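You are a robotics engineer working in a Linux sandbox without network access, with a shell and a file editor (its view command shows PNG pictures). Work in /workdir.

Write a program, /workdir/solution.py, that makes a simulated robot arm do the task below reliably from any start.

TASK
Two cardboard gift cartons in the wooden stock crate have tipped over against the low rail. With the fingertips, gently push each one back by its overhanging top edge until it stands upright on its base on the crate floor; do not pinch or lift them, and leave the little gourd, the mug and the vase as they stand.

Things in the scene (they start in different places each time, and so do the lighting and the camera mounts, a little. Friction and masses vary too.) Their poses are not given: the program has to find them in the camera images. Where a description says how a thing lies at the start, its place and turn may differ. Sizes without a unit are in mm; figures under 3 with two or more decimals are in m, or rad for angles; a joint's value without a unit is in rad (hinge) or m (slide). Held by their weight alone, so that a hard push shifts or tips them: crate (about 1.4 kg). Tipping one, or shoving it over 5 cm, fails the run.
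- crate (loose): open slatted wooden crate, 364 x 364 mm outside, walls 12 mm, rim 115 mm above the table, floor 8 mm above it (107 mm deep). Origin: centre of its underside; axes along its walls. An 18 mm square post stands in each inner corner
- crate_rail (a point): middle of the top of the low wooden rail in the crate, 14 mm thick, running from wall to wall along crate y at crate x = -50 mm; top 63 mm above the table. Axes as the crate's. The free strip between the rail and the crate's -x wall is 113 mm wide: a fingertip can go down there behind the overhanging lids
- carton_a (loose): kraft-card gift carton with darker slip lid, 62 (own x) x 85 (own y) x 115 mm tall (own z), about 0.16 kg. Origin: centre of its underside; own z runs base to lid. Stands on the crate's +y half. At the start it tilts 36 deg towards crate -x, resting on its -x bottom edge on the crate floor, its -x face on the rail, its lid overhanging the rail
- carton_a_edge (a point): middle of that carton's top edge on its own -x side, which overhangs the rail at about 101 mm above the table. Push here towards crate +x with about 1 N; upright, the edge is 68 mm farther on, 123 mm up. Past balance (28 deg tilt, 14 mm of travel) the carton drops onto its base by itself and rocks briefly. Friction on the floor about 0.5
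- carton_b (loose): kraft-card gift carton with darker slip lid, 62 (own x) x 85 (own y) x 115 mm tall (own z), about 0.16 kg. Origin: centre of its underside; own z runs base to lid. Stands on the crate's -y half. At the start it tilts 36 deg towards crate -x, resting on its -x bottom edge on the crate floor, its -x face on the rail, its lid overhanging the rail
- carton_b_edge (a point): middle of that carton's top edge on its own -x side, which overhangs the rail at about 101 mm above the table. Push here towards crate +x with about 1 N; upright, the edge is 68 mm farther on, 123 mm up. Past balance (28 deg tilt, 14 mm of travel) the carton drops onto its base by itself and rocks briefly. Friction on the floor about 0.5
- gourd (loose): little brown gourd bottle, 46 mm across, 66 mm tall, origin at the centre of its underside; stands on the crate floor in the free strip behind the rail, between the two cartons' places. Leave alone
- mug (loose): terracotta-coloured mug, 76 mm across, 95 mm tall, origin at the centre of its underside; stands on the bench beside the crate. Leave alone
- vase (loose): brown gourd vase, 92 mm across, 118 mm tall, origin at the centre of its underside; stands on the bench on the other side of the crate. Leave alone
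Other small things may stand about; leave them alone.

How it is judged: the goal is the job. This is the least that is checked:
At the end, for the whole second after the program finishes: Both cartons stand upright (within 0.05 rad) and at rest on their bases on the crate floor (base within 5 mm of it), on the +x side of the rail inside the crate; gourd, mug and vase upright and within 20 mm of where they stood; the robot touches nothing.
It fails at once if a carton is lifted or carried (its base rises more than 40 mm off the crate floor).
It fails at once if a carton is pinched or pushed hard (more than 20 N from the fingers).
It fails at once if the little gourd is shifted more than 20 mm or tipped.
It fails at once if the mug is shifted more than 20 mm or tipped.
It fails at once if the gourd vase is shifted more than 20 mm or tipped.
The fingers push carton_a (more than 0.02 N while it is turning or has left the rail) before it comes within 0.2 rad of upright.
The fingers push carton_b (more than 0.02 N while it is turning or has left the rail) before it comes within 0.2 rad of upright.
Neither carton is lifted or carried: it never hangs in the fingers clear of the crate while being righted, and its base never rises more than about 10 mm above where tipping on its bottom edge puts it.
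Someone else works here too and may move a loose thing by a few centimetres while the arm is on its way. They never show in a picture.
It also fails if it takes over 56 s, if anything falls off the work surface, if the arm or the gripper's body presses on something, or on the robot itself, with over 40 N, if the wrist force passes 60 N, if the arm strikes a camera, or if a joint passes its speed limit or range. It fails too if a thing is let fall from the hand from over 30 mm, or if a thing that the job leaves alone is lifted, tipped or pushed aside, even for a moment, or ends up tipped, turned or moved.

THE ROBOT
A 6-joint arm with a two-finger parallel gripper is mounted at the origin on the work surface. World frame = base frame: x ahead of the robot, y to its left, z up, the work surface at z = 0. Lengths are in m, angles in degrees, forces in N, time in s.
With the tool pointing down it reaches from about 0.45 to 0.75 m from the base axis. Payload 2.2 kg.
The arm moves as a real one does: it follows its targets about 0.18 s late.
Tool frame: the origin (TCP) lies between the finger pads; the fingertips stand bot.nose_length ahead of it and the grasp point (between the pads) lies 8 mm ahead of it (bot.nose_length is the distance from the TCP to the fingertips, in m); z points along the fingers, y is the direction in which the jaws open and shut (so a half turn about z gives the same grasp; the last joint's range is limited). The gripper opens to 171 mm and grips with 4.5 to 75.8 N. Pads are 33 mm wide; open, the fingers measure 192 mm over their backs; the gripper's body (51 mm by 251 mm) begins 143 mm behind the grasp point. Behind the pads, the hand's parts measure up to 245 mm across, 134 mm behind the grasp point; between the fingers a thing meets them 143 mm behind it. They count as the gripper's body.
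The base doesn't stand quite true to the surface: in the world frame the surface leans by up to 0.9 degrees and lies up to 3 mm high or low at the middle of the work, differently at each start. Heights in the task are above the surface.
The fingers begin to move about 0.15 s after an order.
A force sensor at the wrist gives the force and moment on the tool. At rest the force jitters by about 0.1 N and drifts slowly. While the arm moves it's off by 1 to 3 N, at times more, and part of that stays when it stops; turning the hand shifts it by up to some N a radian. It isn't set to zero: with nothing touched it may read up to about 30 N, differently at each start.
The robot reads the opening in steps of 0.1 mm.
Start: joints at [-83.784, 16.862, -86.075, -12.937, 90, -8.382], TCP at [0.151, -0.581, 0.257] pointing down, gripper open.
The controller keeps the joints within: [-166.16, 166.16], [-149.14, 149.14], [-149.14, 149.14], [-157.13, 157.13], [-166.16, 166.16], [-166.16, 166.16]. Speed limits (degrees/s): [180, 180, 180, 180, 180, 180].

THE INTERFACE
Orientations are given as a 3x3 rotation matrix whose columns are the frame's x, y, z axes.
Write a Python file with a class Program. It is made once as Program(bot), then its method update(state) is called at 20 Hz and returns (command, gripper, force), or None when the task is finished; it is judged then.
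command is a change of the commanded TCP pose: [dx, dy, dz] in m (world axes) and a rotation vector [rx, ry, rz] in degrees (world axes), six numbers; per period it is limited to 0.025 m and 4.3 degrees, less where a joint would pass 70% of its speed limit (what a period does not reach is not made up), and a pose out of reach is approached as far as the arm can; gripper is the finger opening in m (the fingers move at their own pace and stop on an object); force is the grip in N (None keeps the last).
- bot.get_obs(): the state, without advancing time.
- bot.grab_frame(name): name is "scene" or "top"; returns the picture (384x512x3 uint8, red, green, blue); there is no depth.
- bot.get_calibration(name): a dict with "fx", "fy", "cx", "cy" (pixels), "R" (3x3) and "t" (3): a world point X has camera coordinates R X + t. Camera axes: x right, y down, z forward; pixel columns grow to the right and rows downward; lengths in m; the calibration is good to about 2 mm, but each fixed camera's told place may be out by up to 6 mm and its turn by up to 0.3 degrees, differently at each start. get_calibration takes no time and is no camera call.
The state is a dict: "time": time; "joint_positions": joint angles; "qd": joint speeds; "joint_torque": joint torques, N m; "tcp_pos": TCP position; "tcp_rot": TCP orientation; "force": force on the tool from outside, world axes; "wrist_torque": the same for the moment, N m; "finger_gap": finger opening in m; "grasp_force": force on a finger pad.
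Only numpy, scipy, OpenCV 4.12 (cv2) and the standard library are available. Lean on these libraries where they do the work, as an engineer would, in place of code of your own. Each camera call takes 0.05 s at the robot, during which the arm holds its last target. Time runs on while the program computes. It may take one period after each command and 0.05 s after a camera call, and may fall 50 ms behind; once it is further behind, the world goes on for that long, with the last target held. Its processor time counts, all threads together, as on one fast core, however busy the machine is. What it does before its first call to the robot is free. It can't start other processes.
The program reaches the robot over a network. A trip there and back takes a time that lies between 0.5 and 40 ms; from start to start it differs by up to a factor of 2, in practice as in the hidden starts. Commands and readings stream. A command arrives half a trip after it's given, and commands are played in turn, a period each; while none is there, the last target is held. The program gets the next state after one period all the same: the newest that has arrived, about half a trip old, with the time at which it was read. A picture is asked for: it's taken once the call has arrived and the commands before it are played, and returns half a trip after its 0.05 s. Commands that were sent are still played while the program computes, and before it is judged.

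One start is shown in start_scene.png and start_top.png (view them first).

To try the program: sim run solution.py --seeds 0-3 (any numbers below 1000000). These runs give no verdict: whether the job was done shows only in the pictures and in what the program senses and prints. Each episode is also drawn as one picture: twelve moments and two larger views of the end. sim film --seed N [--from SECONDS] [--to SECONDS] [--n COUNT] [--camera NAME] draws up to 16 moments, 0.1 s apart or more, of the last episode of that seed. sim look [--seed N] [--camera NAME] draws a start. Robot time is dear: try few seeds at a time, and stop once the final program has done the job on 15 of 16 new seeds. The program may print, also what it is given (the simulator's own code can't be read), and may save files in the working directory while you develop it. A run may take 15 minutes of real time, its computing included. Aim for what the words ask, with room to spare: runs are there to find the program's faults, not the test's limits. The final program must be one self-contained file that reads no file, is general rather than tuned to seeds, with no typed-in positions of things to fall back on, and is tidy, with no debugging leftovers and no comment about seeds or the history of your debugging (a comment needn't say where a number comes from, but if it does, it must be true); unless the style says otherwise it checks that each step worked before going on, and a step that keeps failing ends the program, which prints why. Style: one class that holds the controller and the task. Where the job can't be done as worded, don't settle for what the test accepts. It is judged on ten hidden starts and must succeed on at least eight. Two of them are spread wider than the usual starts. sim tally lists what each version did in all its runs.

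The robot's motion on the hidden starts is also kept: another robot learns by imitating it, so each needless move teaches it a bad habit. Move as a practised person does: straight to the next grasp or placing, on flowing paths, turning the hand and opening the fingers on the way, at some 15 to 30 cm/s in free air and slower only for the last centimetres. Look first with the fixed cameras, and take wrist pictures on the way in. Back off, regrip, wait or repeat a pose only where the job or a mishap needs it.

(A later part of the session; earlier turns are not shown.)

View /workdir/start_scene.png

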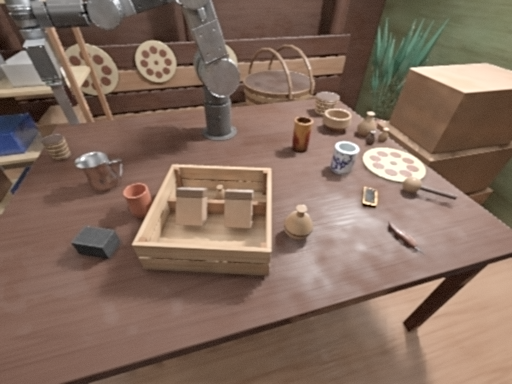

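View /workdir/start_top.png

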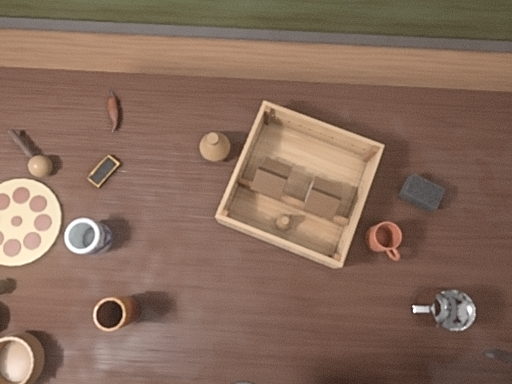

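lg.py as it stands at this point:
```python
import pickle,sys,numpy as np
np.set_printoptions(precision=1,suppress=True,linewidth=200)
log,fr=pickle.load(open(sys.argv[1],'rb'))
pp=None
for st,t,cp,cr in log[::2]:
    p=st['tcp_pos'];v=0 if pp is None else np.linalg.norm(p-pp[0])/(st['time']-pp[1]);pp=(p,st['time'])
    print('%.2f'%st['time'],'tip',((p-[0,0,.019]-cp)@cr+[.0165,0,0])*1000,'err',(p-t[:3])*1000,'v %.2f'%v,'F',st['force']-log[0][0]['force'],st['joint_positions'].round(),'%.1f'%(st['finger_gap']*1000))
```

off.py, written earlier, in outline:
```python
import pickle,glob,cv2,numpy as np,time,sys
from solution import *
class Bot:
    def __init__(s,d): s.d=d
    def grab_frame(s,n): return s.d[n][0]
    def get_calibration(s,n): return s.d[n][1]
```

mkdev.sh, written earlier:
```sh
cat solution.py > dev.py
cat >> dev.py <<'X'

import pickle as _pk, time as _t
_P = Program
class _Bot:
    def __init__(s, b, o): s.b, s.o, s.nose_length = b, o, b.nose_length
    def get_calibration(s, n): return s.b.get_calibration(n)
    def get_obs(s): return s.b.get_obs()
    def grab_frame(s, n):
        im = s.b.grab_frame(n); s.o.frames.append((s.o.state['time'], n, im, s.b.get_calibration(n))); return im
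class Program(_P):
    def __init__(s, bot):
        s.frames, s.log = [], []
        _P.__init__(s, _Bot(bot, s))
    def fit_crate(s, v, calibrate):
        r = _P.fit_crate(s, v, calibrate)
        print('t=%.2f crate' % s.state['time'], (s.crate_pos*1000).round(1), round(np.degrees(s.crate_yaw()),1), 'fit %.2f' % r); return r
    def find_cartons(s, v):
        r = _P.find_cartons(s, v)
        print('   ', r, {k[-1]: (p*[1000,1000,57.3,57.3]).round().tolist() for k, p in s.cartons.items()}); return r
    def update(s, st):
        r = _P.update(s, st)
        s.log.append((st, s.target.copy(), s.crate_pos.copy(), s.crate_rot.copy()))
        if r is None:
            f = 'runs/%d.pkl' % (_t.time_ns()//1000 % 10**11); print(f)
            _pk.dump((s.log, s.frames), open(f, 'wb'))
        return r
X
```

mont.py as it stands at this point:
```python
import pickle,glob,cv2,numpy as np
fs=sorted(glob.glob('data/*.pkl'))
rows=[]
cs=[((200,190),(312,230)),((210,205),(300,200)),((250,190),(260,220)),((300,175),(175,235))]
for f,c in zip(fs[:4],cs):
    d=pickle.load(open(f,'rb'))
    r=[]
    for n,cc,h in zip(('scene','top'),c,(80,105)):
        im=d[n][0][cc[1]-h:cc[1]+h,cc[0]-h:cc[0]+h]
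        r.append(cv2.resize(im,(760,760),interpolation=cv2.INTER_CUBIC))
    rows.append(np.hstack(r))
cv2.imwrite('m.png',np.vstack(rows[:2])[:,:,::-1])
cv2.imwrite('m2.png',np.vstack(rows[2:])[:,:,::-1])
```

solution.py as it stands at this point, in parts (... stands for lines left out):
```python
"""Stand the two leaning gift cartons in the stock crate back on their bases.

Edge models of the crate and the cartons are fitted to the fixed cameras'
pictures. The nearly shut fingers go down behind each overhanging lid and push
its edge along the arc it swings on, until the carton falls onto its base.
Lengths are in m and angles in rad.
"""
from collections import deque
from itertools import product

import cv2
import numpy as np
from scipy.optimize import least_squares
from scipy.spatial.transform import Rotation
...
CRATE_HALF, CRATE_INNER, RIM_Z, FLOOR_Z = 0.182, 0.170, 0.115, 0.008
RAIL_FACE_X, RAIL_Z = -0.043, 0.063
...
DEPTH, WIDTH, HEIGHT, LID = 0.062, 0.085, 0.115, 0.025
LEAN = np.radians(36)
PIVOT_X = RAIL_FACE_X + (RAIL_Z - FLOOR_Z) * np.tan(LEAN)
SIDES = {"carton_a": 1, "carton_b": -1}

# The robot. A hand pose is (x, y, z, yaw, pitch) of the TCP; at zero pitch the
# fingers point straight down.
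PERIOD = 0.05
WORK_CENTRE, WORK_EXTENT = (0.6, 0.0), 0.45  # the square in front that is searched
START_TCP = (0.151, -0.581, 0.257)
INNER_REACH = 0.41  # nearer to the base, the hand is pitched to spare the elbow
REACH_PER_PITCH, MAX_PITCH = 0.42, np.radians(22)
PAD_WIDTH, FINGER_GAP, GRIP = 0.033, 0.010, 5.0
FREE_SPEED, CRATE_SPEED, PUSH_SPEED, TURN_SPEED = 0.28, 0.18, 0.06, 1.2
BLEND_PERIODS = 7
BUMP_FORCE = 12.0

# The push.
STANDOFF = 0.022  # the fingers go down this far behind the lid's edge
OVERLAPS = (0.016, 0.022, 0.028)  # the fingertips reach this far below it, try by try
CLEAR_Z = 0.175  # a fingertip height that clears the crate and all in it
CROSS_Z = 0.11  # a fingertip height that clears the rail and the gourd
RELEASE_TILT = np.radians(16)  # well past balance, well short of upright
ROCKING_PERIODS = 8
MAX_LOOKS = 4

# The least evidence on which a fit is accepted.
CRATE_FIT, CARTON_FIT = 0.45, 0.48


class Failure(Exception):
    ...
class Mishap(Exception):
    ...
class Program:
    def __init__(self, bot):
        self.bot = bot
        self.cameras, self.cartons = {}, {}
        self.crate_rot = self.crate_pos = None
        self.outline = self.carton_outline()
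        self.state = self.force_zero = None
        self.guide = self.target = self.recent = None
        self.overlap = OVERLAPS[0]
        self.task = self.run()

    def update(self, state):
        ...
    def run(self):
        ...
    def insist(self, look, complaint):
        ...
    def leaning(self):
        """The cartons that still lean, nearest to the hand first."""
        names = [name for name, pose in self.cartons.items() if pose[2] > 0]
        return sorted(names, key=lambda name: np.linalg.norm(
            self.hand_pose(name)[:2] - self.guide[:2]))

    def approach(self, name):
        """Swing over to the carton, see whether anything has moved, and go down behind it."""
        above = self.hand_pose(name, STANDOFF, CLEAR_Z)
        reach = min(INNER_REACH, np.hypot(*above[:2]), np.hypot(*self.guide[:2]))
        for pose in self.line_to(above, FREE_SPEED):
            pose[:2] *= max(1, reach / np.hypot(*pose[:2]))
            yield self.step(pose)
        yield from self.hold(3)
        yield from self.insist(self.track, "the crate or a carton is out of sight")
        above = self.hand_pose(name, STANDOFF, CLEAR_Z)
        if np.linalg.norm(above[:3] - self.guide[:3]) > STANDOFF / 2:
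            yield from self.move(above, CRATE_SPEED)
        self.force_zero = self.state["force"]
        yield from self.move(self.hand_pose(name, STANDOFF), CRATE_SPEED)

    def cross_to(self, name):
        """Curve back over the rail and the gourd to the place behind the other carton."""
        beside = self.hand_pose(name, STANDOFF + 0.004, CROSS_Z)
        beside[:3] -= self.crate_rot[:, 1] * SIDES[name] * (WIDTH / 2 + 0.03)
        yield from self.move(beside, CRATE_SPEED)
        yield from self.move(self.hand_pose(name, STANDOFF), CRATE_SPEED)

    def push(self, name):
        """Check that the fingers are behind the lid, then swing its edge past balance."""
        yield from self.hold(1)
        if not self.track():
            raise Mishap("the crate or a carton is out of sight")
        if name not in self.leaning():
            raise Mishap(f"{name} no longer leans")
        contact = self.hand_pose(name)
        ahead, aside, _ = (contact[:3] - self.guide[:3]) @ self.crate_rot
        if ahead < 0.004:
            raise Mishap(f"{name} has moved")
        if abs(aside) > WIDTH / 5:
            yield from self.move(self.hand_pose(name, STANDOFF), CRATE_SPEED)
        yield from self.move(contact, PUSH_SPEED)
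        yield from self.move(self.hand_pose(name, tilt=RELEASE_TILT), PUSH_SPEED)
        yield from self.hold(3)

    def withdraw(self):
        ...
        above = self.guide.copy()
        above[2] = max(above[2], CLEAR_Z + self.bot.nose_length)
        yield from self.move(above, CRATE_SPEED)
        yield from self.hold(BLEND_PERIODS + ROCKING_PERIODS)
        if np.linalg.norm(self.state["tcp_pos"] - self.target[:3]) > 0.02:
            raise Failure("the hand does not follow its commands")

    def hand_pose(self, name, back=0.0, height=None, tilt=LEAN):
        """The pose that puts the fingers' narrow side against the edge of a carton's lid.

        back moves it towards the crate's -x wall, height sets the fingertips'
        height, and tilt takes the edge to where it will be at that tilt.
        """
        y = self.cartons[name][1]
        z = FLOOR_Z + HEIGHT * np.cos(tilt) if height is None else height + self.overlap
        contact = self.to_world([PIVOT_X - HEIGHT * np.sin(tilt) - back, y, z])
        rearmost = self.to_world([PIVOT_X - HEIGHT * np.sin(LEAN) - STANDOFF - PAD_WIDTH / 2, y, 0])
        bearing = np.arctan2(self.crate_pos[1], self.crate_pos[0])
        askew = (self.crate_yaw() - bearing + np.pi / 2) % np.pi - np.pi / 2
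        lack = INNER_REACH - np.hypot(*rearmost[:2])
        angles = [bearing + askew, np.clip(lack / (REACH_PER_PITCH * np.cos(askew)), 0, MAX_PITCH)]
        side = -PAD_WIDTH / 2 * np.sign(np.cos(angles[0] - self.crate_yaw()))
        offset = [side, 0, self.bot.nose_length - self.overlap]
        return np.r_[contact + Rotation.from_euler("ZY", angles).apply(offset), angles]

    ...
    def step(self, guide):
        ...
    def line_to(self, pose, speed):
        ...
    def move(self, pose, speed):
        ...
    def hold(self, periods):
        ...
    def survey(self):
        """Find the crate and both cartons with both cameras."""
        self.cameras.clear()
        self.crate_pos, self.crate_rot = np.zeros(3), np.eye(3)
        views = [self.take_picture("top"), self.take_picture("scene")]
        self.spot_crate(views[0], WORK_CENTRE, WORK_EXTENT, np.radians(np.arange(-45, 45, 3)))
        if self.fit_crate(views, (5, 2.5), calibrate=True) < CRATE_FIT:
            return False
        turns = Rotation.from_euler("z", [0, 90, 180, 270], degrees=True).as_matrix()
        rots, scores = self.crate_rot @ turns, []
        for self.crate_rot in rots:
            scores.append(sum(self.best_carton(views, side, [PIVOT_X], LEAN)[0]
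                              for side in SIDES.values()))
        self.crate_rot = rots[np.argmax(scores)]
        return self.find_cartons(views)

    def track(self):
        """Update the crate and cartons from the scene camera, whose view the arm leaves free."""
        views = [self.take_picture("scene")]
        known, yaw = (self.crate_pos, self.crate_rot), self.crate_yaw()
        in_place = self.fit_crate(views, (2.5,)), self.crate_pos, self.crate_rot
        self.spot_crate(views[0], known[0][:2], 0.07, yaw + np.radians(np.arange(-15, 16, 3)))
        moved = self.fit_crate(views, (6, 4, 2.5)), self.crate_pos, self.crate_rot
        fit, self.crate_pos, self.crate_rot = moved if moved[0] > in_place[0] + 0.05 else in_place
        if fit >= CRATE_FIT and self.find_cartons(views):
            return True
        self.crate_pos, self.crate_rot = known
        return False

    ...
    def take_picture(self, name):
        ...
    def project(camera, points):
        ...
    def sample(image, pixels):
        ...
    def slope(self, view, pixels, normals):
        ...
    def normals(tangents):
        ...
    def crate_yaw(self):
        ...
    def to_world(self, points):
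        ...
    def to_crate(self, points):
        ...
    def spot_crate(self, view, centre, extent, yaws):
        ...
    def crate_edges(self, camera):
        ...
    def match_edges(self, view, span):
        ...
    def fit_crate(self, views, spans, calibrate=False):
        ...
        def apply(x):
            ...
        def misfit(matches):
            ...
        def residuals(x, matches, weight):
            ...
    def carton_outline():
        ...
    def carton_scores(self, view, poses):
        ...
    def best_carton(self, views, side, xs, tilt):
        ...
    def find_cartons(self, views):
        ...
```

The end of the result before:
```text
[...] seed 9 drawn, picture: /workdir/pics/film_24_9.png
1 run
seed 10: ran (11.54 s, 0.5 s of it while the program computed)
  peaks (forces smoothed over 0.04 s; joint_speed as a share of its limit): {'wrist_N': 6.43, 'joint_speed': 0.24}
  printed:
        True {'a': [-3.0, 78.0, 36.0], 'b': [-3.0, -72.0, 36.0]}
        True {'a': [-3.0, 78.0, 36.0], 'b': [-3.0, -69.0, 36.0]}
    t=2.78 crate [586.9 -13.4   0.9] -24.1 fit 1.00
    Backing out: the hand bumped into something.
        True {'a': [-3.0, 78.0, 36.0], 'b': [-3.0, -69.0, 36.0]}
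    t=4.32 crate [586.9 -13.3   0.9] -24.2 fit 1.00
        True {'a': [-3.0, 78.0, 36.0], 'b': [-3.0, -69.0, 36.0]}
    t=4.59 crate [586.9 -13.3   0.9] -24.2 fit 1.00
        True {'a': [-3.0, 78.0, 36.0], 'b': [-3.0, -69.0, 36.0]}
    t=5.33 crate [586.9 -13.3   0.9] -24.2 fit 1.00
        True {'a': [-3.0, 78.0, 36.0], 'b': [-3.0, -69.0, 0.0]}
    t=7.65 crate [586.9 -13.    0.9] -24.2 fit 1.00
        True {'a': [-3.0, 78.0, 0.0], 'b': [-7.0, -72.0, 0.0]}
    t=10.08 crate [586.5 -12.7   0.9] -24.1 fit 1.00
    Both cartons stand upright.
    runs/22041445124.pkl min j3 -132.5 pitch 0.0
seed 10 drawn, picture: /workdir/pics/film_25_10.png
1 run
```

```bash
cd /workdir; python3 - <<'E'
import pickle,numpy as np,cv2
log,fr=pickle.load(open('runs/22023199569.pkl','rb'))
c=fr[1][3];X=log[-1][2]+log[-1][3]@[.028,.093,.1];q=c['R']@X+c['t'];u=(q[:2]/q[2]*c['fx']+[c['cx'],c['cy']]).astype(int)
g=lambda im:cv2.GaussianBlur(im.astype(np.float32).mean(2),(0,0),.8)[u[1]-14:u[1]+14,u[0]-16:u[0]+16]
ref=g(fr[-1][2])
for t,n,im,_ in fr[5:]:
    w=np.eye(2,3,dtype=np.float32)
    try: cv2.findTransformECC(ref,g(im),w,cv2.MOTION_TRANSLATION,(3,50,1e-5),None,1)
    except: w[:]=np.nan
    print('%.2f'%t,w[:,2].round(2),np.abs(g(im)-ref).mean().round(1))
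E
cp dev.py devB.py; cat >> devB.py <<'E'
INNER_REACH = 0.53
_Q = Program
class Program(_Q):
    n = 0
    def push(s, name):
        global RELEASE_TILT
        s.n += 1
        RELEASE_TILT = np.radians(35 if s.n == 1 else 16)
        yield from _Q.push(s, name)
E
sim run devB.py --seeds 11
```

```text
7.47 [2.11 1.58] 13.3
7.60 [1.37 1.04] 9.9
7.72 [-0.87 -1.61] 11.0
7.86 [-0.34 -0.44] 5.7
7.99 [-0.25 -0.24] 4.1
8.12 [-0.03  0.03] 2.5
8.25 [-0.12  0.01] 2.7
8.38 [-0.1   0.03] 2.6
8.51 [-0.07  0.01] 2.3
8.64 [-0.08  0.  ] 2.3
8.78 [-0.06 -0.01] 1.9
8.90 [-0.07  0.03] 1.9
9.03 [-0.07  0.02] 1.8
9.17 [-0.06 -0.  ] 1.9
9.29 [-0.08  0.01] 1.8
9.43 [0.01 0.  ] 0.5
9.56 [0.01 0.  ] 0.5
9.68 [ 0.01 -0.  ] 0.5
9.82 [-0.01 -0.01] 0.5
9.95 [-0.  0.] 0.5
10.07 [ 0.01 -0.  ] 0.5
10.21 [-0.02  0.01] 0.5
10.34 [-0.01 -0.01] 0.5
10.34 [-0. -0.] 0.0
seed 11: ran (12.68 s, 0.42 s of it while the program computed)
  peaks (forces smoothed over 0.04 s; joint_speed as a share of its limit): {'wrist_N': 7.67, 'joint_speed': 0.21}
  printed:
        True {'a': [-3.0, 99.0, 36.0], 'b': [-3.0, -78.0, 36.0]}
        True {'a': [-3.0, 99.0, 36.0], 'b': [-3.0, -81.0, 36.0]}
    t=2.37 crate [ 511.6 -104.3    0.5] -32.4 fit 1.00
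        True {'a': [-3.0, 99.0, 36.0], 'b': [-3.0, -81.0, 36.0]}
    t=3.05 crate [ 511.7 -104.3    0.5] -32.5 fit 1.00
        True {'a': [-3.0, 96.0, 36.0], 'b': [-3.0, -81.0, 36.0]}
    t=4.88 crate [ 511.8 -104.     0.5] -32.5 fit 1.00
        True {'a': [5.0, 99.0, 0.0], 'b': [-3.0, -78.0, 36.0]}
    t=7.25 crate [ 511.3 -104.     0.5] -32.5 fit 1.00
        True {'a': [5.0, 102.0, 0.0], 'b': [-3.0, -78.0, 36.0]}
    t=8.18 crate [ 511.4 -104.2    0.5] -32.4 fit 1.00
        True {'a': [5.0, 102.0, 0.0], 'b': [-3.0, -78.0, 36.0]}
    t=8.86 crate [ 511.5 -104.2    0.5] -32.5 fit 1.00
        True {'a': [5.0, 99.0, 0.0], 'b': [5.0, -78.0, 0.0]}
    t=11.24 crate [ 511.1 -103.9    0.5] -32.6 fit 1.00
    Both cartons stand upright.
    runs/22076792705.pkl min j3 -124.0 pitch 20.0
seed 11 drawn, picture: /workdir/pics/film_26_11.png
1 run
```

```bash
cd /workdir; python3 lg.py runs/22076792705.pkl | cut -c1-150 | awk 'NR<12 || NR%2==0'
```

View /workdir/pics/film_26_11.png

```text
0.00 tip [ -33.8 -593.9  236.8] err [-0.8  0.2 -0.6] v 0.00 F [0. 0. 0.] [-84.  17. -86. -13.  90.  -8.] 171.4
0.47 tip [ -33.8 -593.9  236.8] err [-5.2 -8.8  0.6] v 0.00 F [-0.1 -0.2 -0. ] [-84.  17. -86. -13.  90.  -8.] 171.4
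0.57 tip [ -34.  -593.   237.3] err [-12.8 -24.2   3. ] v 0.01 F [-1.  -0.1 -0.4] [-84.  17. -86. -13.  90.  -8.] 170.6
0.67 tip [ -34.5 -585.7  236.6] err [-20.8 -41.3   5.2] v 0.07 F [-0.5 -0.7 -1.1] [-83.  16. -87. -13.  90.  -9.] 160.7
0.77 tip [ -35.8 -570.9  235.3] err [-26.3 -53.4   6.9] v 0.15 F [ 0.5 -1.4 -1.7] [-82.  14. -89. -13.  90.  -9.] 148.4
0.87 tip [ -37.9 -548.6  233.3] err [-28.5 -58.7   8. ] v 0.22 F [ 1.  -2.3  0.9] [-81.  12. -92. -12.  90.  -9.] 135.6
0.97 tip [ -40.4 -522.3  231. ] err [-28.8 -60.5   8.8] v 0.26 F [ 0.8 -0.8  0.2] [-79.  10. -94. -11.  90. -10.] 123.0
1.07 tip [ -43.2 -494.9  228.4] err [-28.9 -61.1   9.4] v 0.28 F [ 0.   0.3 -0.3] [-77.   7. -97. -11.  89. -10.] 110.3
1.17 tip [ -46.2 -467.   225.6] err [-28.8 -61.3   9.6] v 0.28 F [-0.9 -0.6 -2.2] [-75.   5. -99. -10.  89. -10.] 97.5
1.27 tip [ -49.2 -439.1  222.6] err [-28.8 -61.4   9.7] v 0.28 F [-0.8  0.2 -1.2] [ -73.    3. -102.   -9.   89.  -10.] 84.8
1.37 tip [ -52.3 -411.1  219.6] err [-28.8 -61.4   9.8] v 0.28 F [-0.  -3.6 -1.1] [ -70.    1. -104.   -8.   89.  -10.] 72.2
1.47 tip [ -55.4 -383.2  216.6] err [-28.7 -61.5   9.9] v 0.28 F [ 1.5 -2.3 -1.4] [ -68.   -1. -105.   -7.   89.  -10.] 59.5
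1.67 tip [ -61.5 -327.2  210.5] err [-28.7 -61.6  10. ] v 0.28 F [ 0.2 -0.5  0.4] [ -62.   -4. -108.   -4.   88.   -9.] 34.1
1.87 tip [ -67.8 -271.6  204.4] err [-30.3 -61.   10.1] v 0.28 F [-0.1 -0.8  1.2] [ -55.   -5. -109.   -2.   88.   -7.] 11.8
2.07 tip [ -73.  -215.6  198.3] err [-31.8 -60.4  10.1] v 0.28 F [-0.2 -0.5 -0. ] [ -48.   -5. -110.   -0.   89.   -4.] 10.0
2.27 tip [ -77.  -159.5  192. ] err [-25.4 -57.1   9.3] v 0.28 F [ 0.7 -0.6 -0.8] [ -41.   -4. -108.    2.   90.   -2.] 10.0
2.60 tip [-87.2 -93.2 183.9] err [ -5.1 -14.5  11.2] v 0.17 F [0.9 0.4 0.1] [ -32.   -1. -106.    4.   91.    2.] 10.0
2.80 tip [-88.5 -81.4 176.8] err [ 0.7 -3.  32.4] v 0.08 F [ 3.3 -1.4  1.4] [ -30.    0. -106.    3.   91.    2.] 10.0
3.00 tip [-89.4 -79.3 151.8] err [ 1.6  0.3 42.1] v 0.14 F [1.3 0.6 0.6] [ -30.    2. -110.   -2.   91.    2.] 10.0
3.33 tip [-90.6 -79.9 110.8] err [-3.1  3.4 19.1] v 0.05 F [ 1.7 -0.2 -0.1] [ -30.    6. -115.  -10.   91.    2.] 10.0
3.52 tip [-87.2 -80.5  96. ] err [-9.9  7.   5.3] v 0.08 F [ 1.1 -0.6 -0. ] [ -30.    8. -116.  -14.   91.    2.] 10.0
3.73 tip [-77.6 -80.6  91.5] err [-8.4  4.4 -0.1] v 0.07 F [ 0.3  0.3 -0.2] [ -30.   10. -115.  -14.   91.    2.] 10.0
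3.92 tip [-69.2 -80.2  92. ] err [ -6.9 -15.6  -3. ] v 0.03 F [ 1.3 -1.2 -0.5] [ -30.   11. -113.  -14.   91.    2.] 10.0
4.12 tip [-70.6 -66.5  94.7] err [-10.6 -34.8  -6.5] v 0.09 F [-0.1 -2.3 -2. ] [ -29.   10. -115.  -16.   91.    4.] 10.0
4.33 tip [-78.3 -37.4 100.8] err [-11.7 -38.9  -6.8] v 0.16 F [ 1.7 -1.7 -2.3] [ -25.    7. -118.  -20.   92.    7.] 10.0
4.53 tip [-87.   -4.7 107.2] err [-14.7 -37.   -0.5] v 0.17 F [ 0.2  0.2 -0. ] [ -21.    4. -122.  -25.   92.   12.] 10.0
4.72 tip [-92.9  28.2 109.7] err [-19.9 -33.   11.2] v 0.17 F [-1.6  0.4 -0.9] [ -16.    4. -124.  -29.   92.   16.] 10.0
5.00 tip [-94.2  71.2  98.1] err [-13.7 -15.6   8.4] v 0.16 F [ 2.2 -1.  -0.3] [ -11.    9. -122.  -33.   93.   21.] 10.0
5.20 tip [-91.6  88.1  92.2] err [-12.7  -3.2   4.9] v 0.09 F [ 1.2  0.9 -0.2] [  -9.   11. -121.  -34.   93.   23.] 10.0
5.40 tip [-84.2  96.7  88.3] err [-11.5   7.7  -0.2] v 0.05 F [ 1.  -0.   0.2] [  -9.   14. -119.  -35.   93.   23.] 10.0
5.60 tip [-72.8  97.1  89. ] err [-11.1   8.3  -3.8] v 0.06 F [ 0.3 -0.2 -0.1] [  -9.   15. -116.  -34.   93.   23.] 10.0
5.80 tip [-61.5  96.9  92.6] err [-10.9   8.1  -5.6] v 0.06 F [-1.1 -0.1  2.3] [ -10.   16. -114.  -32.   93.   22.] 10.0
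6.00 tip [-50.2  96.1  97.4] err [-10.2   6.6  -5.6] v 0.06 F [ 0.8 -0.5 -1. ] [ -10.   17. -111.  -30.   93.   22.] 10.0
6.20 tip [-40.   96.3 102.3] err [ -4.8   3.5 -10. ] v 0.05 F [ 0.9 -0.   0.2] [ -11.   18. -109.  -29.   93.   22.] 10.0
6.40 tip [-36.3  95.8 108.9] err [ -1.9   1.  -30.7] v 0.05 F [ 0.7 -0.4 -1.7] [ -11.   18. -107.  -27.   93.   21.] 10.0
6.60 tip [-35.   96.2 132.8] err [ -0.7   0.6 -34.2] v 0.14 F [ 0.5  0.9 -0.9] [ -11.   15. -105.  -22.   93.   21.] 10.0
6.80 tip [-33.4  96.8 162.3] err [  1.1   0.3 -12.2] v 0.13 F [ 1.5  0.2 -0.7] [ -11.   13. -102.  -17.   93.   21.] 10.0
7.00 tip [-33.9  96.6 173.5] err [ 0.5  0.4 -0.9] v 0.03 F [1.2 0.1 0.4] [ -11.   12. -100.  -15.   93.   21.] 10.0
7.20 tip [-34.7  96.2 173.8] err [-0.3  0.5 -0.7] v 0.00 F [ 0.9 -0.1 -0.1] [ -11.   12. -100.  -14.   93.   21.] 10.0
7.53 tip [-34.2  96.3 174.8] err [15.5 12.8 -0.4] v 0.00 F [ 1.   0.6 -0.6] [ -11.   12. -100.  -14.   93.   21.] 10.0
7.72 tip [-39.1  81.2 175.5] err [42.6 34.4 -1.4] v 0.12 F [ 1.9  0.3 -0.7] [ -12.   10. -101.  -13.   93.   20.] 10.0
7.92 tip [-52.4  39.2 177.6] err [52.9 41.7 -1.2] v 0.25 F [-1.1 -0.4 -1.2] [ -17.    7. -103.   -8.   93.   15.] 10.0
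8.12 tip [-69.3 -13.2 180.1] err [45.1 34.5 -0.2] v 0.28 F [ 1.5 -0.1 -1. ] [ -22.    3. -105.   -3.   93.   10.] 10.0
8.41 tip [-86.7 -63.2 182.1] err [13.1  8.9 13.7] v 0.10 F [1.2 0.  0.9] [ -28.    0. -106.    3.   91.    4.] 10.0
8.61 tip [-91.6 -75.1 172.1] err [ 2.6  1.7 35. ] v 0.08 F [ 0.5 -1.2  0.8] [ -30.    0. -107.    2.   91.    3.] 10.0
8.81 tip [-92.4 -76.8 144.7] err [ 0.9  0.8 41.2] v 0.16 F [ 0.3 -1.2  1.1] [ -30.    2. -111.   -3.   91.    2.] 10.0
9.09 tip [-94.2 -77.2 104.9] err [-4.6  4.  18.8] v 0.09 F [ 0.3 -0.2 -0.3] [ -30.    6. -116.  -12.   91.    2.] 10.0
9.29 tip [-90.2 -77.3  89.6] err [-10.8   7.7   4.6] v 0.08 F [ 0.8  0.3 -1.4] [ -30.    8. -117.  -15.   91.    2.] 10.0
9.49 tip [-79.7 -77.5  85.8] err [-12.    8.2  -1.9] v 0.07 F [ 1.7  0.3 -1.4] [ -30.   10. -116.  -16.   91.    2.] 10.0
9.69 tip [-67.5 -77.6  87.8] err [-11.1   7.6  -5.1] v 0.05 F [ 0.9 -0.5 -0.8] [ -30.   12. -113.  -15.   91.    2.] 10.0
9.89 tip [-56.3 -77.5  92.5] err [-10.9   7.6  -5.8] v 0.06 F [-1.5 -0.   2.6] [ -30.   13. -110.  -13.   91.    2.] 10.0
10.09 tip [-45.1 -77.5  98. ] err [-7.5  5.4 -5. ] v 0.06 F [-0.6  1.8  7.7] [ -30.   14. -107.  -12.   91.    2.] 10.0
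10.29 tip [-37.7 -77.7 102.3] err [ -2.3   1.8 -19.4] v 0.03 F [ 1.8 -0.7 -1.1] [ -30.   15. -105.  -10.   91.    2.] 10.0
10.49 tip [-36.3 -77.7 116.8] err [ -1.1   1.1 -38.4] v 0.10 F [ 2.1  0.4 -1.7] [ -30.   14. -103.   -7.   91.    2.] 10.0
10.69 tip [-34.4 -77.6 148. ] err [  0.6   0.1 -25.2] v 0.17 F [0.7 0.2 0.8] [-30.  12. -99.  -1.  91.   2.] 10.0
10.89 tip [-33.9 -77.6 169.9] err [ 1.  -0.2 -4.5] v 0.08 F [ 0.5 -0.3 -0.1] [-30.  11. -96.   3.  91.   2.] 10.0
11.09 tip [-35.3 -77.7 173.6] err [-0.3  0.5 -0.9] v 0.01 F [ 0.9 -0.6 -0.4] [-30.  10. -96.   4.  91.   2.] 10.0
```

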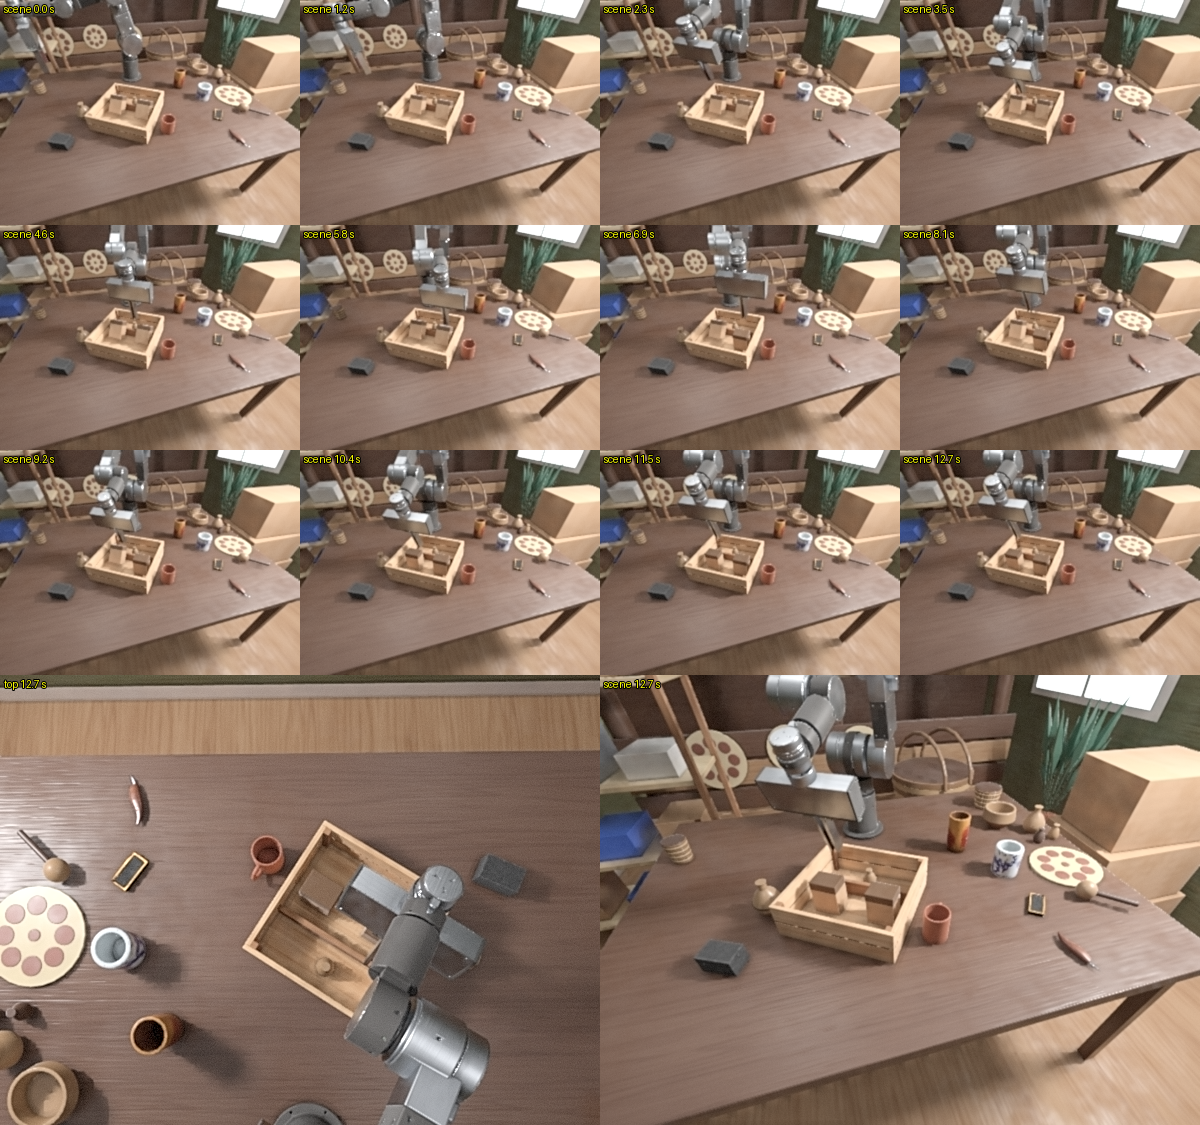

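```bash
cd /workdir; python3 - <<'E'
s=open('solution.py').read()
def rep(a,b):
    global s
    assert a in s,a
    s=s.replace(a,b)
rep("its edge along the arc it swings on, until the carton falls onto its base.","its edge forward and up, the way it swings, until the carton falls onto its base.")
rep("SIDES = ","EDGE_X, EDGE_Z = PIVOT_X - HEIGHT * np.sin(LEAN), FLOOR_Z + HEIGHT * np.cos(LEAN)\nSIDES = ")
rep("INNER_REACH = 0.41","INNER_REACH = 0.40");rep("np.radians(22)","np.radians(16)")
a=s.index("# The push.");b=s.index("ROCKING_PERIODS =")
s=s[:a]+'''# The push. Travel is along crate x, from the edge of the leaning carton's lid.
STANDOFF = -0.022  # the fingers go down here
RUN_UP = -0.008  # from here they rise as steeply as the edge, so as not to wedge it
RELEASE = 0.034  # well past balance, well short of the upright carton
OVERLAPS = (0.016, 0.021, 0.026)  # how far the fingertips reach below the edge, try by try
CLEAR_Z = 0.175  # a fingertip height that clears the crate and all in it
CROSS_Z = 0.11  # a fingertip height that clears the rail and the gourd
'''+s[b:]
rep("self.hand_pose(name)[:2]","self.hand_pose(name, 0)[:2]")
rep("> STANDOFF / 2:","> -STANDOFF / 2:")
rep("STANDOFF + 0.004, CROSS_Z","STANDOFF - 0.004, CROSS_Z")
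rep('''        contact = self.hand_pose(name)
        ahead, aside, _ = (contact[:3] - self.guide[:3]) @ self.crate_rot
        if ahead < 0.004:''','''        run_up = self.hand_pose(name, RUN_UP)
        ahead, aside, _ = (run_up[:3] - self.guide[:3]) @ self.crate_rot
        if ahead < 0:''')
rep("self.move(contact, PUSH_SPEED)","self.move(run_up, PUSH_SPEED)")
rep("self.hand_pose(name, tilt=RELEASE_TILT)","self.hand_pose(name, RELEASE)")
a=s.index("    def hand_pose");b=s.index("        bearing = ")
s=s[:a]+'''    def hand_pose(self, name, travel, height=None):
        """The pose at this travel of a carton's push, or above it at a given fingertip height.

        The fingers push with their narrow side.
        """
        y = self.cartons[name][1]
        z = EDGE_Z + max(travel, RUN_UP) * np.tan(LEAN) if height is None else height + self.overlap
        contact = self.to_world([EDGE_X + travel, y, z])
        rearmost = self.to_world([EDGE_X + STANDOFF - PAD_WIDTH / 2, y, 0])
'''+s[b:]
rep("PUSH_SPEED, TURN_SPEED = 0.28, 0.18, 0.06, 1.2","PUSH_SPEED, TURN_SPEED = 0.28, 0.18, 0.065, 1.2")
open('solution.py','w').write(s)
E
sed -i "s/'fit %.2f' % r/r/" mkdev.sh; sh mkdev.sh; rm runs/*; cp dev.py devB.py; echo "INNER_REACH = 0.56" >> devB.py; sim run devB.py --seeds 11,3; for f in runs/*; do python3 lg.py $f | cut -c1-100 | sed -n '24,66p'; echo; done
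```

```text
seed 11: ran (9.37 s, 0.41 s of it while the program computed)
  peaks (forces smoothed over 0.04 s; joint_speed as a share of its limit): {'wrist_N': 2.39, 'joint_speed': 0.21}
  printed:
        True {'a': [-3.0, 99.0, 36.0], 'b': [-3.0, -78.0, 36.0]}
        True {'a': [-3.0, 96.0, 36.0], 'b': [-3.0, -81.0, 36.0]}
    t=2.35 crate [ 511.7 -104.3    0.5] -32.5 True
        True {'a': [-3.0, 99.0, 36.0], 'b': [-3.0, -81.0, 36.0]}
    t=3.08 crate [ 511.7 -104.1    0.5] -32.4 True
        True {'a': [-3.0, 96.0, 36.0], 'b': [-3.0, -81.0, 0.0]}
    t=5.56 crate [ 511.6 -104.     0.5] -32.5 True
        True {'a': [1.0, 99.0, 0.0], 'b': [1.0, -78.0, 0.0]}
    t=7.93 crate [ 511.1 -103.9    0.5] -32.6 True
    Both cartons stand upright.
    runs/22132352478.pkl min j3 -122.3 pitch 16.0
seed 3: ran (9.28 s, 0.35 s of it while the program computed)
  peaks (forces smoothed over 0.04 s; joint_speed as a share of its limit): {'wrist_N': 2.57, 'joint_speed': 0.23}
  printed:
        True {'a': [-3.0, 81.0, 36.0], 'b': [-3.0, -96.0, 36.0]}
        True {'a': [-3.0, 84.0, 36.0], 'b': [-3.0, -90.0, 36.0]}
    t=2.35 crate [496.2 -23.2  -0.1] 5.7 True
        True {'a': [-3.0, 84.0, 36.0], 'b': [-3.0, -90.0, 36.0]}
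    t=3.03 crate [496.  -23.2  -0.1] 5.8 True
        True {'a': [-3.0, 84.0, 36.0], 'b': [-3.0, -99.0, 0.0]}
    t=5.47 crate [495.6 -23.3  -0.1] 5.6 True
        True {'a': [-3.0, 84.0, 0.0], 'b': [-3.0, -99.0, 0.0]}
    t=7.85 crate [495.7 -23.3  -0.1] 5.6 True
    Both cartons stand upright.
    runs/22131777197.pkl min j3 -125.0 pitch 16.0
seed 3 drawn, picture: /workdir/pics/film_28_3.png
seed 11 drawn, picture: /workdir/pics/film_28_11.png
2 run
2.73 tip [-92.3 -98.5 175.6] err [-0.5 -5.  30.9] v 0.08 F [0.5 0.9 1.9] [ -25.    0. -110.   -7.   
2.83 tip [-91.2 -96.  165.7] err [ 0.4 -3.5 38.4] v 0.10 F [-0.4  0.4  1.3] [ -24.    1. -112.   -9.
2.93 tip [-91.  -94.5 151.6] err [ 0.5 -3.  41.7] v 0.14 F [-1.2 -0.2  0.1] [ -24.    2. -113.  -12.
3.03 tip [-90.9 -93.3 135. ] err [-0.2 -2.7 38.8] v 0.17 F [-1.4 -0.8 -0.5] [ -24.    4. -115.  -15.
3.27 tip [-93.3 -90.3 104.1] err [-5.2 -0.7 16.7] v 0.13 F [-1.6  0.3 -1.6] [ -24.    7. -119.  -21.
3.37 tip [-89.  -91.9 101.1] err [-5.  -2.4 17.1] v 0.06 F [-0.9 -1.   1.2] [ -24.    7. -119.  -23.
3.47 tip [-88.1 -90.7  92.6] err [-10.1  -1.7   7.2] v 0.09 F [-1.6 -0.  -0.5] [ -24.    9. -120.  -
3.57 tip [-86.3 -89.3  86.1] err [-14.2  -0.7  -1.8] v 0.07 F [-2.4  0.3 -0.3] [ -23.   10. -120.  -
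3.67 tip [-80.6 -89.4  85.5] err [-13.9  -0.7  -5.9] v 0.06 F [-0.9 -0.1 -0.1] [ -23.   11. -119.  -
3.77 tip [-73.6 -90.1  88.2] err [-12.1  -1.3  -7. ] v 0.08 F [-0.2  0.1  0.9] [ -23.   11. -117.  -
3.87 tip [-68.5 -89.9  90.9] err [-12.2  -1.1  -8.1] v 0.06 F [-1.6  0.5 -0.5] [ -22.   12. -116.  -
3.97 tip [-63.3 -89.9  94.4] err [-12.2  -1.1  -8.5] v 0.06 F [-1.3 -0.4  0.9] [ -22.   12. -115.  -
4.07 tip [-57.9 -89.8  98.1] err [-12.1  -1.   -8.5] v 0.07 F [-0.5 -0.6  0.1] [ -22.   13. -113.  -
4.17 tip [-52.8 -89.7 101.7] err [-11.9  -0.9  -8.5] v 0.06 F [-0.6  0.1 -0.4] [ -22.   13. -112.  -
4.27 tip [-47.7 -89.7 105.4] err [-10.1  -0.7  -7.2] v 0.06 F [ 0.1  0.1 -0.3] [ -21.   13. -110.  -
4.37 tip [-42.7 -89.8 109. ] err [-4.7 -3.6 -5. ] v 0.06 F [-0.7 -0.7  0.3] [ -21.   14. -109.  -18.
4.47 tip [-39.  -89.6 111.7] err [  3.9 -10.4  -2.5] v 0.05 F [-0.3 -0.2  0.6] [ -21.   14. -108.  -
4.57 tip [-38.1 -87.1 113. ] err [ 13.  -19.3  -1.3] v 0.03 F [-0.2 -0.2  0.4] [ -21.   14. -108.  -
4.67 tip [-40.6 -81.  113.9] err [ 20.6 -28.1  -0.4] v 0.07 F [ 0.5 -0.9  0.8] [ -20.   13. -108.  -
4.77 tip [-47.1 -69.9 114.2] err [ 23.8 -32.3  -0.2] v 0.13 F [-1.5 -0.5 -1.2] [ -19.   12. -110.  -
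4.87 tip [-55.  -56.  114.7] err [ 25.3 -33.9   0.3] v 0.16 F [-0.9  1.2 -0.8] [ -18.   10. -113.  -
4.97 tip [-63.7 -41.  115.1] err [ 25.2 -34.5   1.2] v 0.17 F [-1.1 -0.2 -0.4] [ -17.    7. -115.  -
5.07 tip [-72.7 -25.5 115.4] err [ 21.8 -35.2   3.8] v 0.18 F [ 0.7 -1.2  0.1] [ -16.    5. -117.  -
5.17 tip [-81.  -10.  115.3] err [ 16.3 -36.2   8.1] v 0.18 F [-0.6 -0.9  0.2] [ -15.    3. -119.  -
5.27 tip [-87.2   5.6 113.8] err [ 10.  -37.3  12.9] v 0.17 F [ 0.2 -1.1 -0.4] [ -13.    2. -121.  -
5.37 tip [-90.7  21.3 110.2] err [  5.7 -38.2  16.1] v 0.17 F [ 0.3 -0.1  1.2] [ -11.    1. -123.  -
5.47 tip [-91.8  36.9 104.8] err [  2.8 -35.2  16.1] v 0.17 F [-1.7  0.4 -0.8] [  -9.    1. -124.  -
5.70 tip [-92.4  63.8  93. ] err [ -2.4 -16.8   7.7] v 0.13 F [-1.8  0.7  0.1] [  -6.    3. -125.  -
5.80 tip [-90.1  69.4  91.3] err [ -4.9 -15.    7.2] v 0.06 F [-1.  -0.4  0.2] [  -5.    3. -125.  -
5.90 tip [-89.3  76.9  87.2] err [-10.6  -8.1   1.8] v 0.09 F [-2.7  0.9 -0.3] [  -5.    4. -125.  -
6.00 tip [-86.4  81.8  84.6] err [-14.   -3.6  -3.2] v 0.06 F [-2.4  0.4 -1. ] [  -4.    5. -124.  -
6.10 tip [-79.8  83.2  85.7] err [-12.9  -2.   -5.7] v 0.07 F [-0.5 -0.5  0.1] [  -4.    6. -123.  -
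6.20 tip [-74.   83.7  87.7] err [-12.4  -1.4  -7.5] v 0.06 F [-1.3 -0.8 -0. ] [  -3.    6. -122.  -
6.30 tip [-68.7  84.   90.5] err [-12.4  -1.2  -8.5] v 0.06 F [-1.4  0.2 -0. ] [  -3.    7. -121.  -
6.40 tip [-63.3  84.1  94.2] err [-12.3  -1.1  -8.7] v 0.06 F [-0.4  0.9 -1. ] [  -3.    7. -119.  -
6.50 tip [-58.   84.2  98. ] err [-12.2  -1.   -8.7] v 0.07 F [-1.3 -0.1  0.2] [  -3.    8. -118.  -
6.60 tip [-52.9  84.2 101.7] err [-12.   -0.9  -8.5] v 0.06 F [-0.8 -0.   1.3] [  -3.    8. -116.  -
6.70 tip [-47.7  84.3 105.4] err [-10.2  -0.7  -7.2] v 0.06 F [-1.2  0.8 -0.3] [  -3.    9. -115.  -
6.80 tip [-42.7  84.3 109. ] err [-7.1 -0.4 -8.7] v 0.06 F [-0.5 -0.1 -0.4] [  -3.    9. -113.  -17.
6.90 tip [-39.1  84.3 111.8] err [ -3.9  -0.1 -14.8] v 0.05 F [-0.4 -0.  -0.9] [  -3.    9. -112.  -
7.00 tip [-37.4  84.4 115.6] err [ -2.2   0.2 -24.7] v 0.04 F [ 0.1 -0.1 -0.7] [  -3.   10. -111.  -
7.10 tip [-36.8  84.5 122.7] err [ -1.7   0.3 -33.8] v 0.07 F [ 0.2  0.6 -1.3] [  -3.    9. -110.  -
7.20 tip [-36.1  84.5 134.7] err [ -1.    0.4 -32.9] v 0.12 F [-1.1 -0.5 -1.3] [  -3.    8. -109.  -

2.78 tip [-89.  -81.5 176.2] err [ 0.7 -3.2 31.6] v 0.08 F [ 2.8 -0.4  2.3] [ -30.   -4. -112.   -3.
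2.88 tip [-89.9 -79.5 165.8] err [ 1.2 -0.6 38.6] v 0.11 F [ 1. -0.  0.] [ -30.   -3. -113.   -5.   
2.98 tip [-90.  -79.2 151.9] err [ 1.5  0.2 42.1] v 0.14 F [1.  0.3 0.8] [ -30.   -2. -115.   -8.   
3.08 tip [-90.3 -79.4 135.3] err [ 1.   0.9 39.2] v 0.17 F [ 1.5 -0.9  1.2] [ -30.   -0. -118.  -11.
3.31 tip [-93.1 -80.1 104.8] err [-3.8  3.5 17.5] v 0.14 F [ 0.2  0.4 -2. ] [ -30.    3. -121.  -17.
3.41 tip [-88.7 -80.  101.1] err [-3.6  3.6 17.2] v 0.06 F [ 1.5 -0.1  1.3] [ -30.    3. -122.  -19.
3.51 tip [-87.8 -80.2  92.8] err [-7.9  6.   7.5] v 0.08 F [ 0.5 -1.2  1.2] [ -30.    5. -122.  -21.
3.61 tip [-86.  -80.5  86.6] err [-11.6   7.9  -1.1] v 0.06 F [ 0.8 -0.7 -0.4] [ -30.    6. -122.  -
3.71 tip [-81.  -80.6  85.6] err [-11.9   8.1  -5.7] v 0.05 F [-0.1  0.9 -0.5] [ -30.    7. -121.  -
3.81 tip [-73.6 -80.5  88.2] err [-10.    6.9  -6.8] v 0.08 F [ 1.4 -0.1 -0.9] [ -30.    8. -120.  -
3.91 tip [-68.6 -80.5  90.9] err [-10.2   7.   -8. ] v 0.06 F [ 1.6  0.5 -1.2] [ -30.    8. -119.  -
4.01 tip [-63.4 -80.5  94.3] err [-10.3   7.1  -8.4] v 0.06 F [ 1.7  0.4 -0.7] [ -30.    9. -117.  -
4.11 tip [-58.1 -80.6  98. ] err [-10.3   7.1  -8.5] v 0.06 F [ 0.7 -0.9 -0.7] [ -30.    9. -116.  -
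4.21 tip [-53.  -80.6 101.7] err [-10.1   6.9  -8.4] v 0.06 F [ 0.1 -0.4 -1.2] [ -30.    9. -114.  -
4.31 tip [-47.8 -80.6 105.4] err [-8.6  6.  -7.1] v 0.06 F [ 1.   0.2 -1.7] [ -30.   10. -113.  -17.
4.41 tip [-42.8 -80.6 108.9] err [-6.2  0.5 -4.9] v 0.06 F [ 1.5 -0.5 -0. ] [ -30.   10. -112.  -16.
4.51 tip [-39.1 -80.5 111.7] err [ -3.7 -10.   -2.4] v 0.05 F [ 0.7 -0.3  0. ] [ -30.   11. -111.  -
4.61 tip [-37.9 -78.8 113.3] err [ -2.6 -23.   -0.8] v 0.03 F [ 0.4 -1.2 -0.1] [ -30.   11. -110.  -
4.71 tip [-40.7 -72.4 113.6] err [ -2.5 -33.7  -0.3] v 0.07 F [ 0.3 -1.7 -0.5] [ -29.   10. -111.  -
4.81 tip [-46.1 -61.7 114.1] err [ -2.2 -39.4   0.2] v 0.12 F [ 0.6 -0.7 -0.1] [ -28.   10. -112.  -
4.91 tip [-53.7 -47.6 114.3] err [ -2.1 -41.    0.6] v 0.16 F [ 0.7 -0.4 -1.5] [ -27.    9. -113.  -
5.01 tip [-62.  -32.7 114.5] err [ -2.  -41.6   0.8] v 0.17 F [ 1.1 -2.5 -0.4] [ -25.    8. -115.  -
5.11 tip [-70.5 -17.4 114.5] err [ -3.8 -40.8   2.4] v 0.17 F [-0.5  0.4  1. ] [ -23.    7. -116.  -
5.21 tip [-78.9  -2.1 114.4] err [ -7.8 -38.7   5.8] v 0.17 F [ 0.2  1.3 -0.8] [ -21.    6. -117.  -
5.31 tip [-85.9  13.4 113.6] err [-13.  -35.9  10.4] v 0.17 F [ 0.4 -0.3  0.5] [ -19.    6. -118.  -
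5.41 tip [-90.4  29.1 111.7] err [-17.7 -33.3  15.3] v 0.16 F [ 0.3 -0.5  0.5] [ -17.    6. -118.  -
5.51 tip [-93.3  44.7 106.8] err [-20.5 -30.8  16.8] v 0.17 F [ 1.4  0.8 -0.2] [ -15.    7. -118.  -
5.73 tip [-94.3  75.9  92.7] err [-11.8 -11.2   7.1] v 0.15 F [ 0.5  0.1 -1. ] [ -12.   12. -117.  -
5.83 tip [-93.2  81.   90.6] err [-14.1  -9.6   7.3] v 0.06 F [ 0.2 -1.5 -0.5] [ -11.   13. -116.  -
5.93 tip [-90.4  88.7  88.7] err [-12.1  -2.2   5.2] v 0.08 F [1.8 0.3 0.6] [ -10.   14. -115.  -27.
6.03 tip [-88.   94.   85.2] err [-11.9   4.8  -0.3] v 0.07 F [ 0.9 -0.4 -1.4] [ -10.   15. -114.  -
6.13 tip [-83.3  96.2  84.2] err [-11.3   7.5  -4.3] v 0.05 F [ 1.3 -0.4 -0.3] [ -10.   16. -113.  -
6.23 tip [-77.7  96.9  85.6] err [-10.8   7.9  -6.7] v 0.06 F [ 1.  -0.5 -0.9] [ -10.   17. -112.  -
6.33 tip [-72.   96.8  88.2] err [-10.4   7.6  -7.9] v 0.06 F [ 1.3 -1.1 -1.2] [ -10.   17. -111.  -
6.43 tip [-66.6  96.6  91.6] err [-10.4   7.4  -8.4] v 0.06 F [ 0.3  0.2 -1.2] [ -11.   17. -109.  -
6.53 tip [-61.3  96.6  95.2] err [-10.4   7.3  -8.5] v 0.06 F [ 0.5 -0.  -0.8] [ -11.   18. -108.  -
6.63 tip [-56.1  96.5  99. ] err [-10.4   7.2  -8.6] v 0.06 F [ 0.7  0.6 -0.4] [ -11.   18. -107.  -
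6.73 tip [-50.9  96.5 102.6] err [-9.5  6.6 -7.9] v 0.06 F [ 1.9  0.9 -0.4] [ -11.   18. -105.  -22.
6.83 tip [-45.7  96.4 106.3] err [-7.4  5.2 -7.4] v 0.06 F [ 0.9  0.5 -0.2] [ -11.   19. -104.  -21.
6.93 tip [-41.2  96.5 109.6] err [ -4.5   3.4 -11.2] v 0.06 F [ 2.1 -0.6  0.4] [ -12.   19. -103.  -
7.03 tip [-38.6  96.2 112.5] err [ -2.5   1.8 -19.6] v 0.04 F [ 1.1 -0.  -0.6] [ -12.   19. -102.  -
7.13 tip [-37.6  95.9 117.3] err [ -1.8   1.  -30.9] v 0.05 F [ 0.7  0.1 -1.5] [ -12.   19. -101.  -
7.23 tip [-37.   96.  127.2] err [ -1.2   0.8 -34.8] v 0.10 F [ 1.2  0.4 -1.3] [ -12.   18. -100.  -
```

```bash
cd /workdir; cp runs/* all/; python3 - <<'E'
s=open('solution.py').read()
def rep(a,b):
    global s
    assert a in s,a
    s=s.replace(a,b)
a=s.index("        in_place = ");b=s.index("        if fit >= CRATE_FIT and")
s=s[:a]+'''        fit = self.fit_crate(views, (2.5,))
        if fit < 0.88 * self.first_fit:
            in_place = fit, self.crate_pos, self.crate_rot
            self.spot_crate(views[0], known[0][:2], 0.07, yaw + np.radians(np.arange(-15, 16, 3)))
            fit = self.fit_crate(views, (6, 4, 2.5))
            if fit < in_place[0]:
                fit, self.crate_pos, self.crate_rot = in_place
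'''+s[b:]
rep("        self.crate_rot = rots[np.argmax(scores)]\n","        self.crate_rot = rots[np.argmax(scores)]\n        self.first_fit = self.fit_crate(views[1:], (2.5,))\n")
rep("self.crate_rot = self.crate_pos = None","self.crate_rot = self.crate_pos = self.first_fit = None")
rep('''        """Update the crate and cartons from the scene camera, whose view the arm leaves free."""''','''        """Update the crate and cartons from the scene camera, whose view the arm leaves free.

        The crate is searched for only if it fits worse in its old place than it did at first.
        """''')
open('solution.py','w').write(s)
E
cat > stress.py <<'E'
from off import *
rng=np.random.default_rng(0);E=[];T=[];M=[]
for f in sorted(glob.glob('all/*.pkl')):
    log,fr=pickle.load(open(f,'rb'))
    d={x[1]:(x[2],x[3]) for x in fr[:2]};p=Program(Bot(d));p.survey();pos,rot,y=p.crate_pos,p.crate_rot,p.crate_yaw()
    for x in fr[2:]:
        d['scene']=x[2:];p.crate_pos,p.crate_rot=pos,rot;t=time.time();p.track();T.append(time.time()-t)
        for k in range(20):
            a=rng.integers(4)*np.pi/2 if k%2 else rng.uniform(0,6.3)
            p.crate_pos=pos+rot@[np.cos(a),np.sin(a),0]*rng.uniform(.005,.05);p.crate_rot=rot@Rotation.from_euler('z',0 if k%4<2 else rng.uniform(-.2,.2)).as_matrix()
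            ok=p.track();E.append([np.linalg.norm(p.crate_pos-pos)*1000,abs(p.crate_yaw()-y)*57.3,not ok])
E=np.array(E);print(len(E),E.max(0),(E[:,0]>3).sum(),np.sort(E[:,0])[-8:],np.percentile(T,[50,90]))
# survey with the world turned about the crate: all four quarter turns
for f in sorted(glob.glob('data/*.pkl')):
    d=pickle.load(open(f,'rb'));p=Program(Bot(d));p.survey();c=p.crate_pos*[1,1,0];y=p.crate_yaw();o=[]
    for ang in(-80,-45,-20,20,45,80):
        Q=Rotation.from_euler('z',ang,degrees=True).as_matrix()
        e={n:(d[n][0],dict(d[n][1],R=d[n][1]['R']@Q.T,t=d[n][1]['t']+d[n][1]['R']@(c-Q.T@c))) for n in('top','scene')}
        q=Program(Bot(e));ok=q.survey();o.append((ok,round(float(np.degrees(q.crate_yaw()-y)-ang),1)))
    print(o)
E
python3 stress.py
```

```text
800 [3.3948 0.541  0.    ] 1 [1.6695 1.6775 1.8578 2.0668 2.2621 2.3378 2.4886 3.3948] [0.0254 0.0273]
[(True, 0.0), (True, 0.0), (True, -0.0), (True, 0.0), (True, 0.0), (True, 0.0)]
[(True, -0.1), (True, -0.0), (True, 0.0), (True, 0.0), (True, 0.0), (True, -0.1)]
[(True, -0.0), (True, -0.1), (True, -0.0), (True, 0.0), (True, -0.1), (True, -0.0)]
[(True, 0.0), (True, 0.0), (True, -0.0), (True, 0.0), (True, 0.0), (True, -0.1)]
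[(True, 0.0), (True, 0.0), (True, 0.1), (True, 0.0), (True, 0.0), (True, 0.0)]
[(True, 0.0), (True, -0.0), (True, 0.1), (True, 0.1), (True, 0.1), (True, 0.0)]
[(True, 0.0), (True, -0.0), (True, 0.0), (True, 0.0), (True, 0.0), (True, 0.0)]
[(True, 0.0), (True, -0.0), (True, 0.0), (True, 0.0), (True, 0.0), (True, 0.0)]
[(True, -0.0), (True, -0.1), (True, -0.1), (True, -0.0), (True, -0.0), (True, -0.0)]
[(True, 0.0), (True, 0.0), (True, 0.0), (True, 0.0), (True, 0.0), (True, 0.0)]
[(True, 0.0), (True, 0.0), (True, 0.0), (True, 0.0), (True, 0.0), (True, 0.0)]
[(True, 0.0), (True, 0.0), (True, 0.0), (True, 0.0), (True, 0.0), (True, 0.0)]
```

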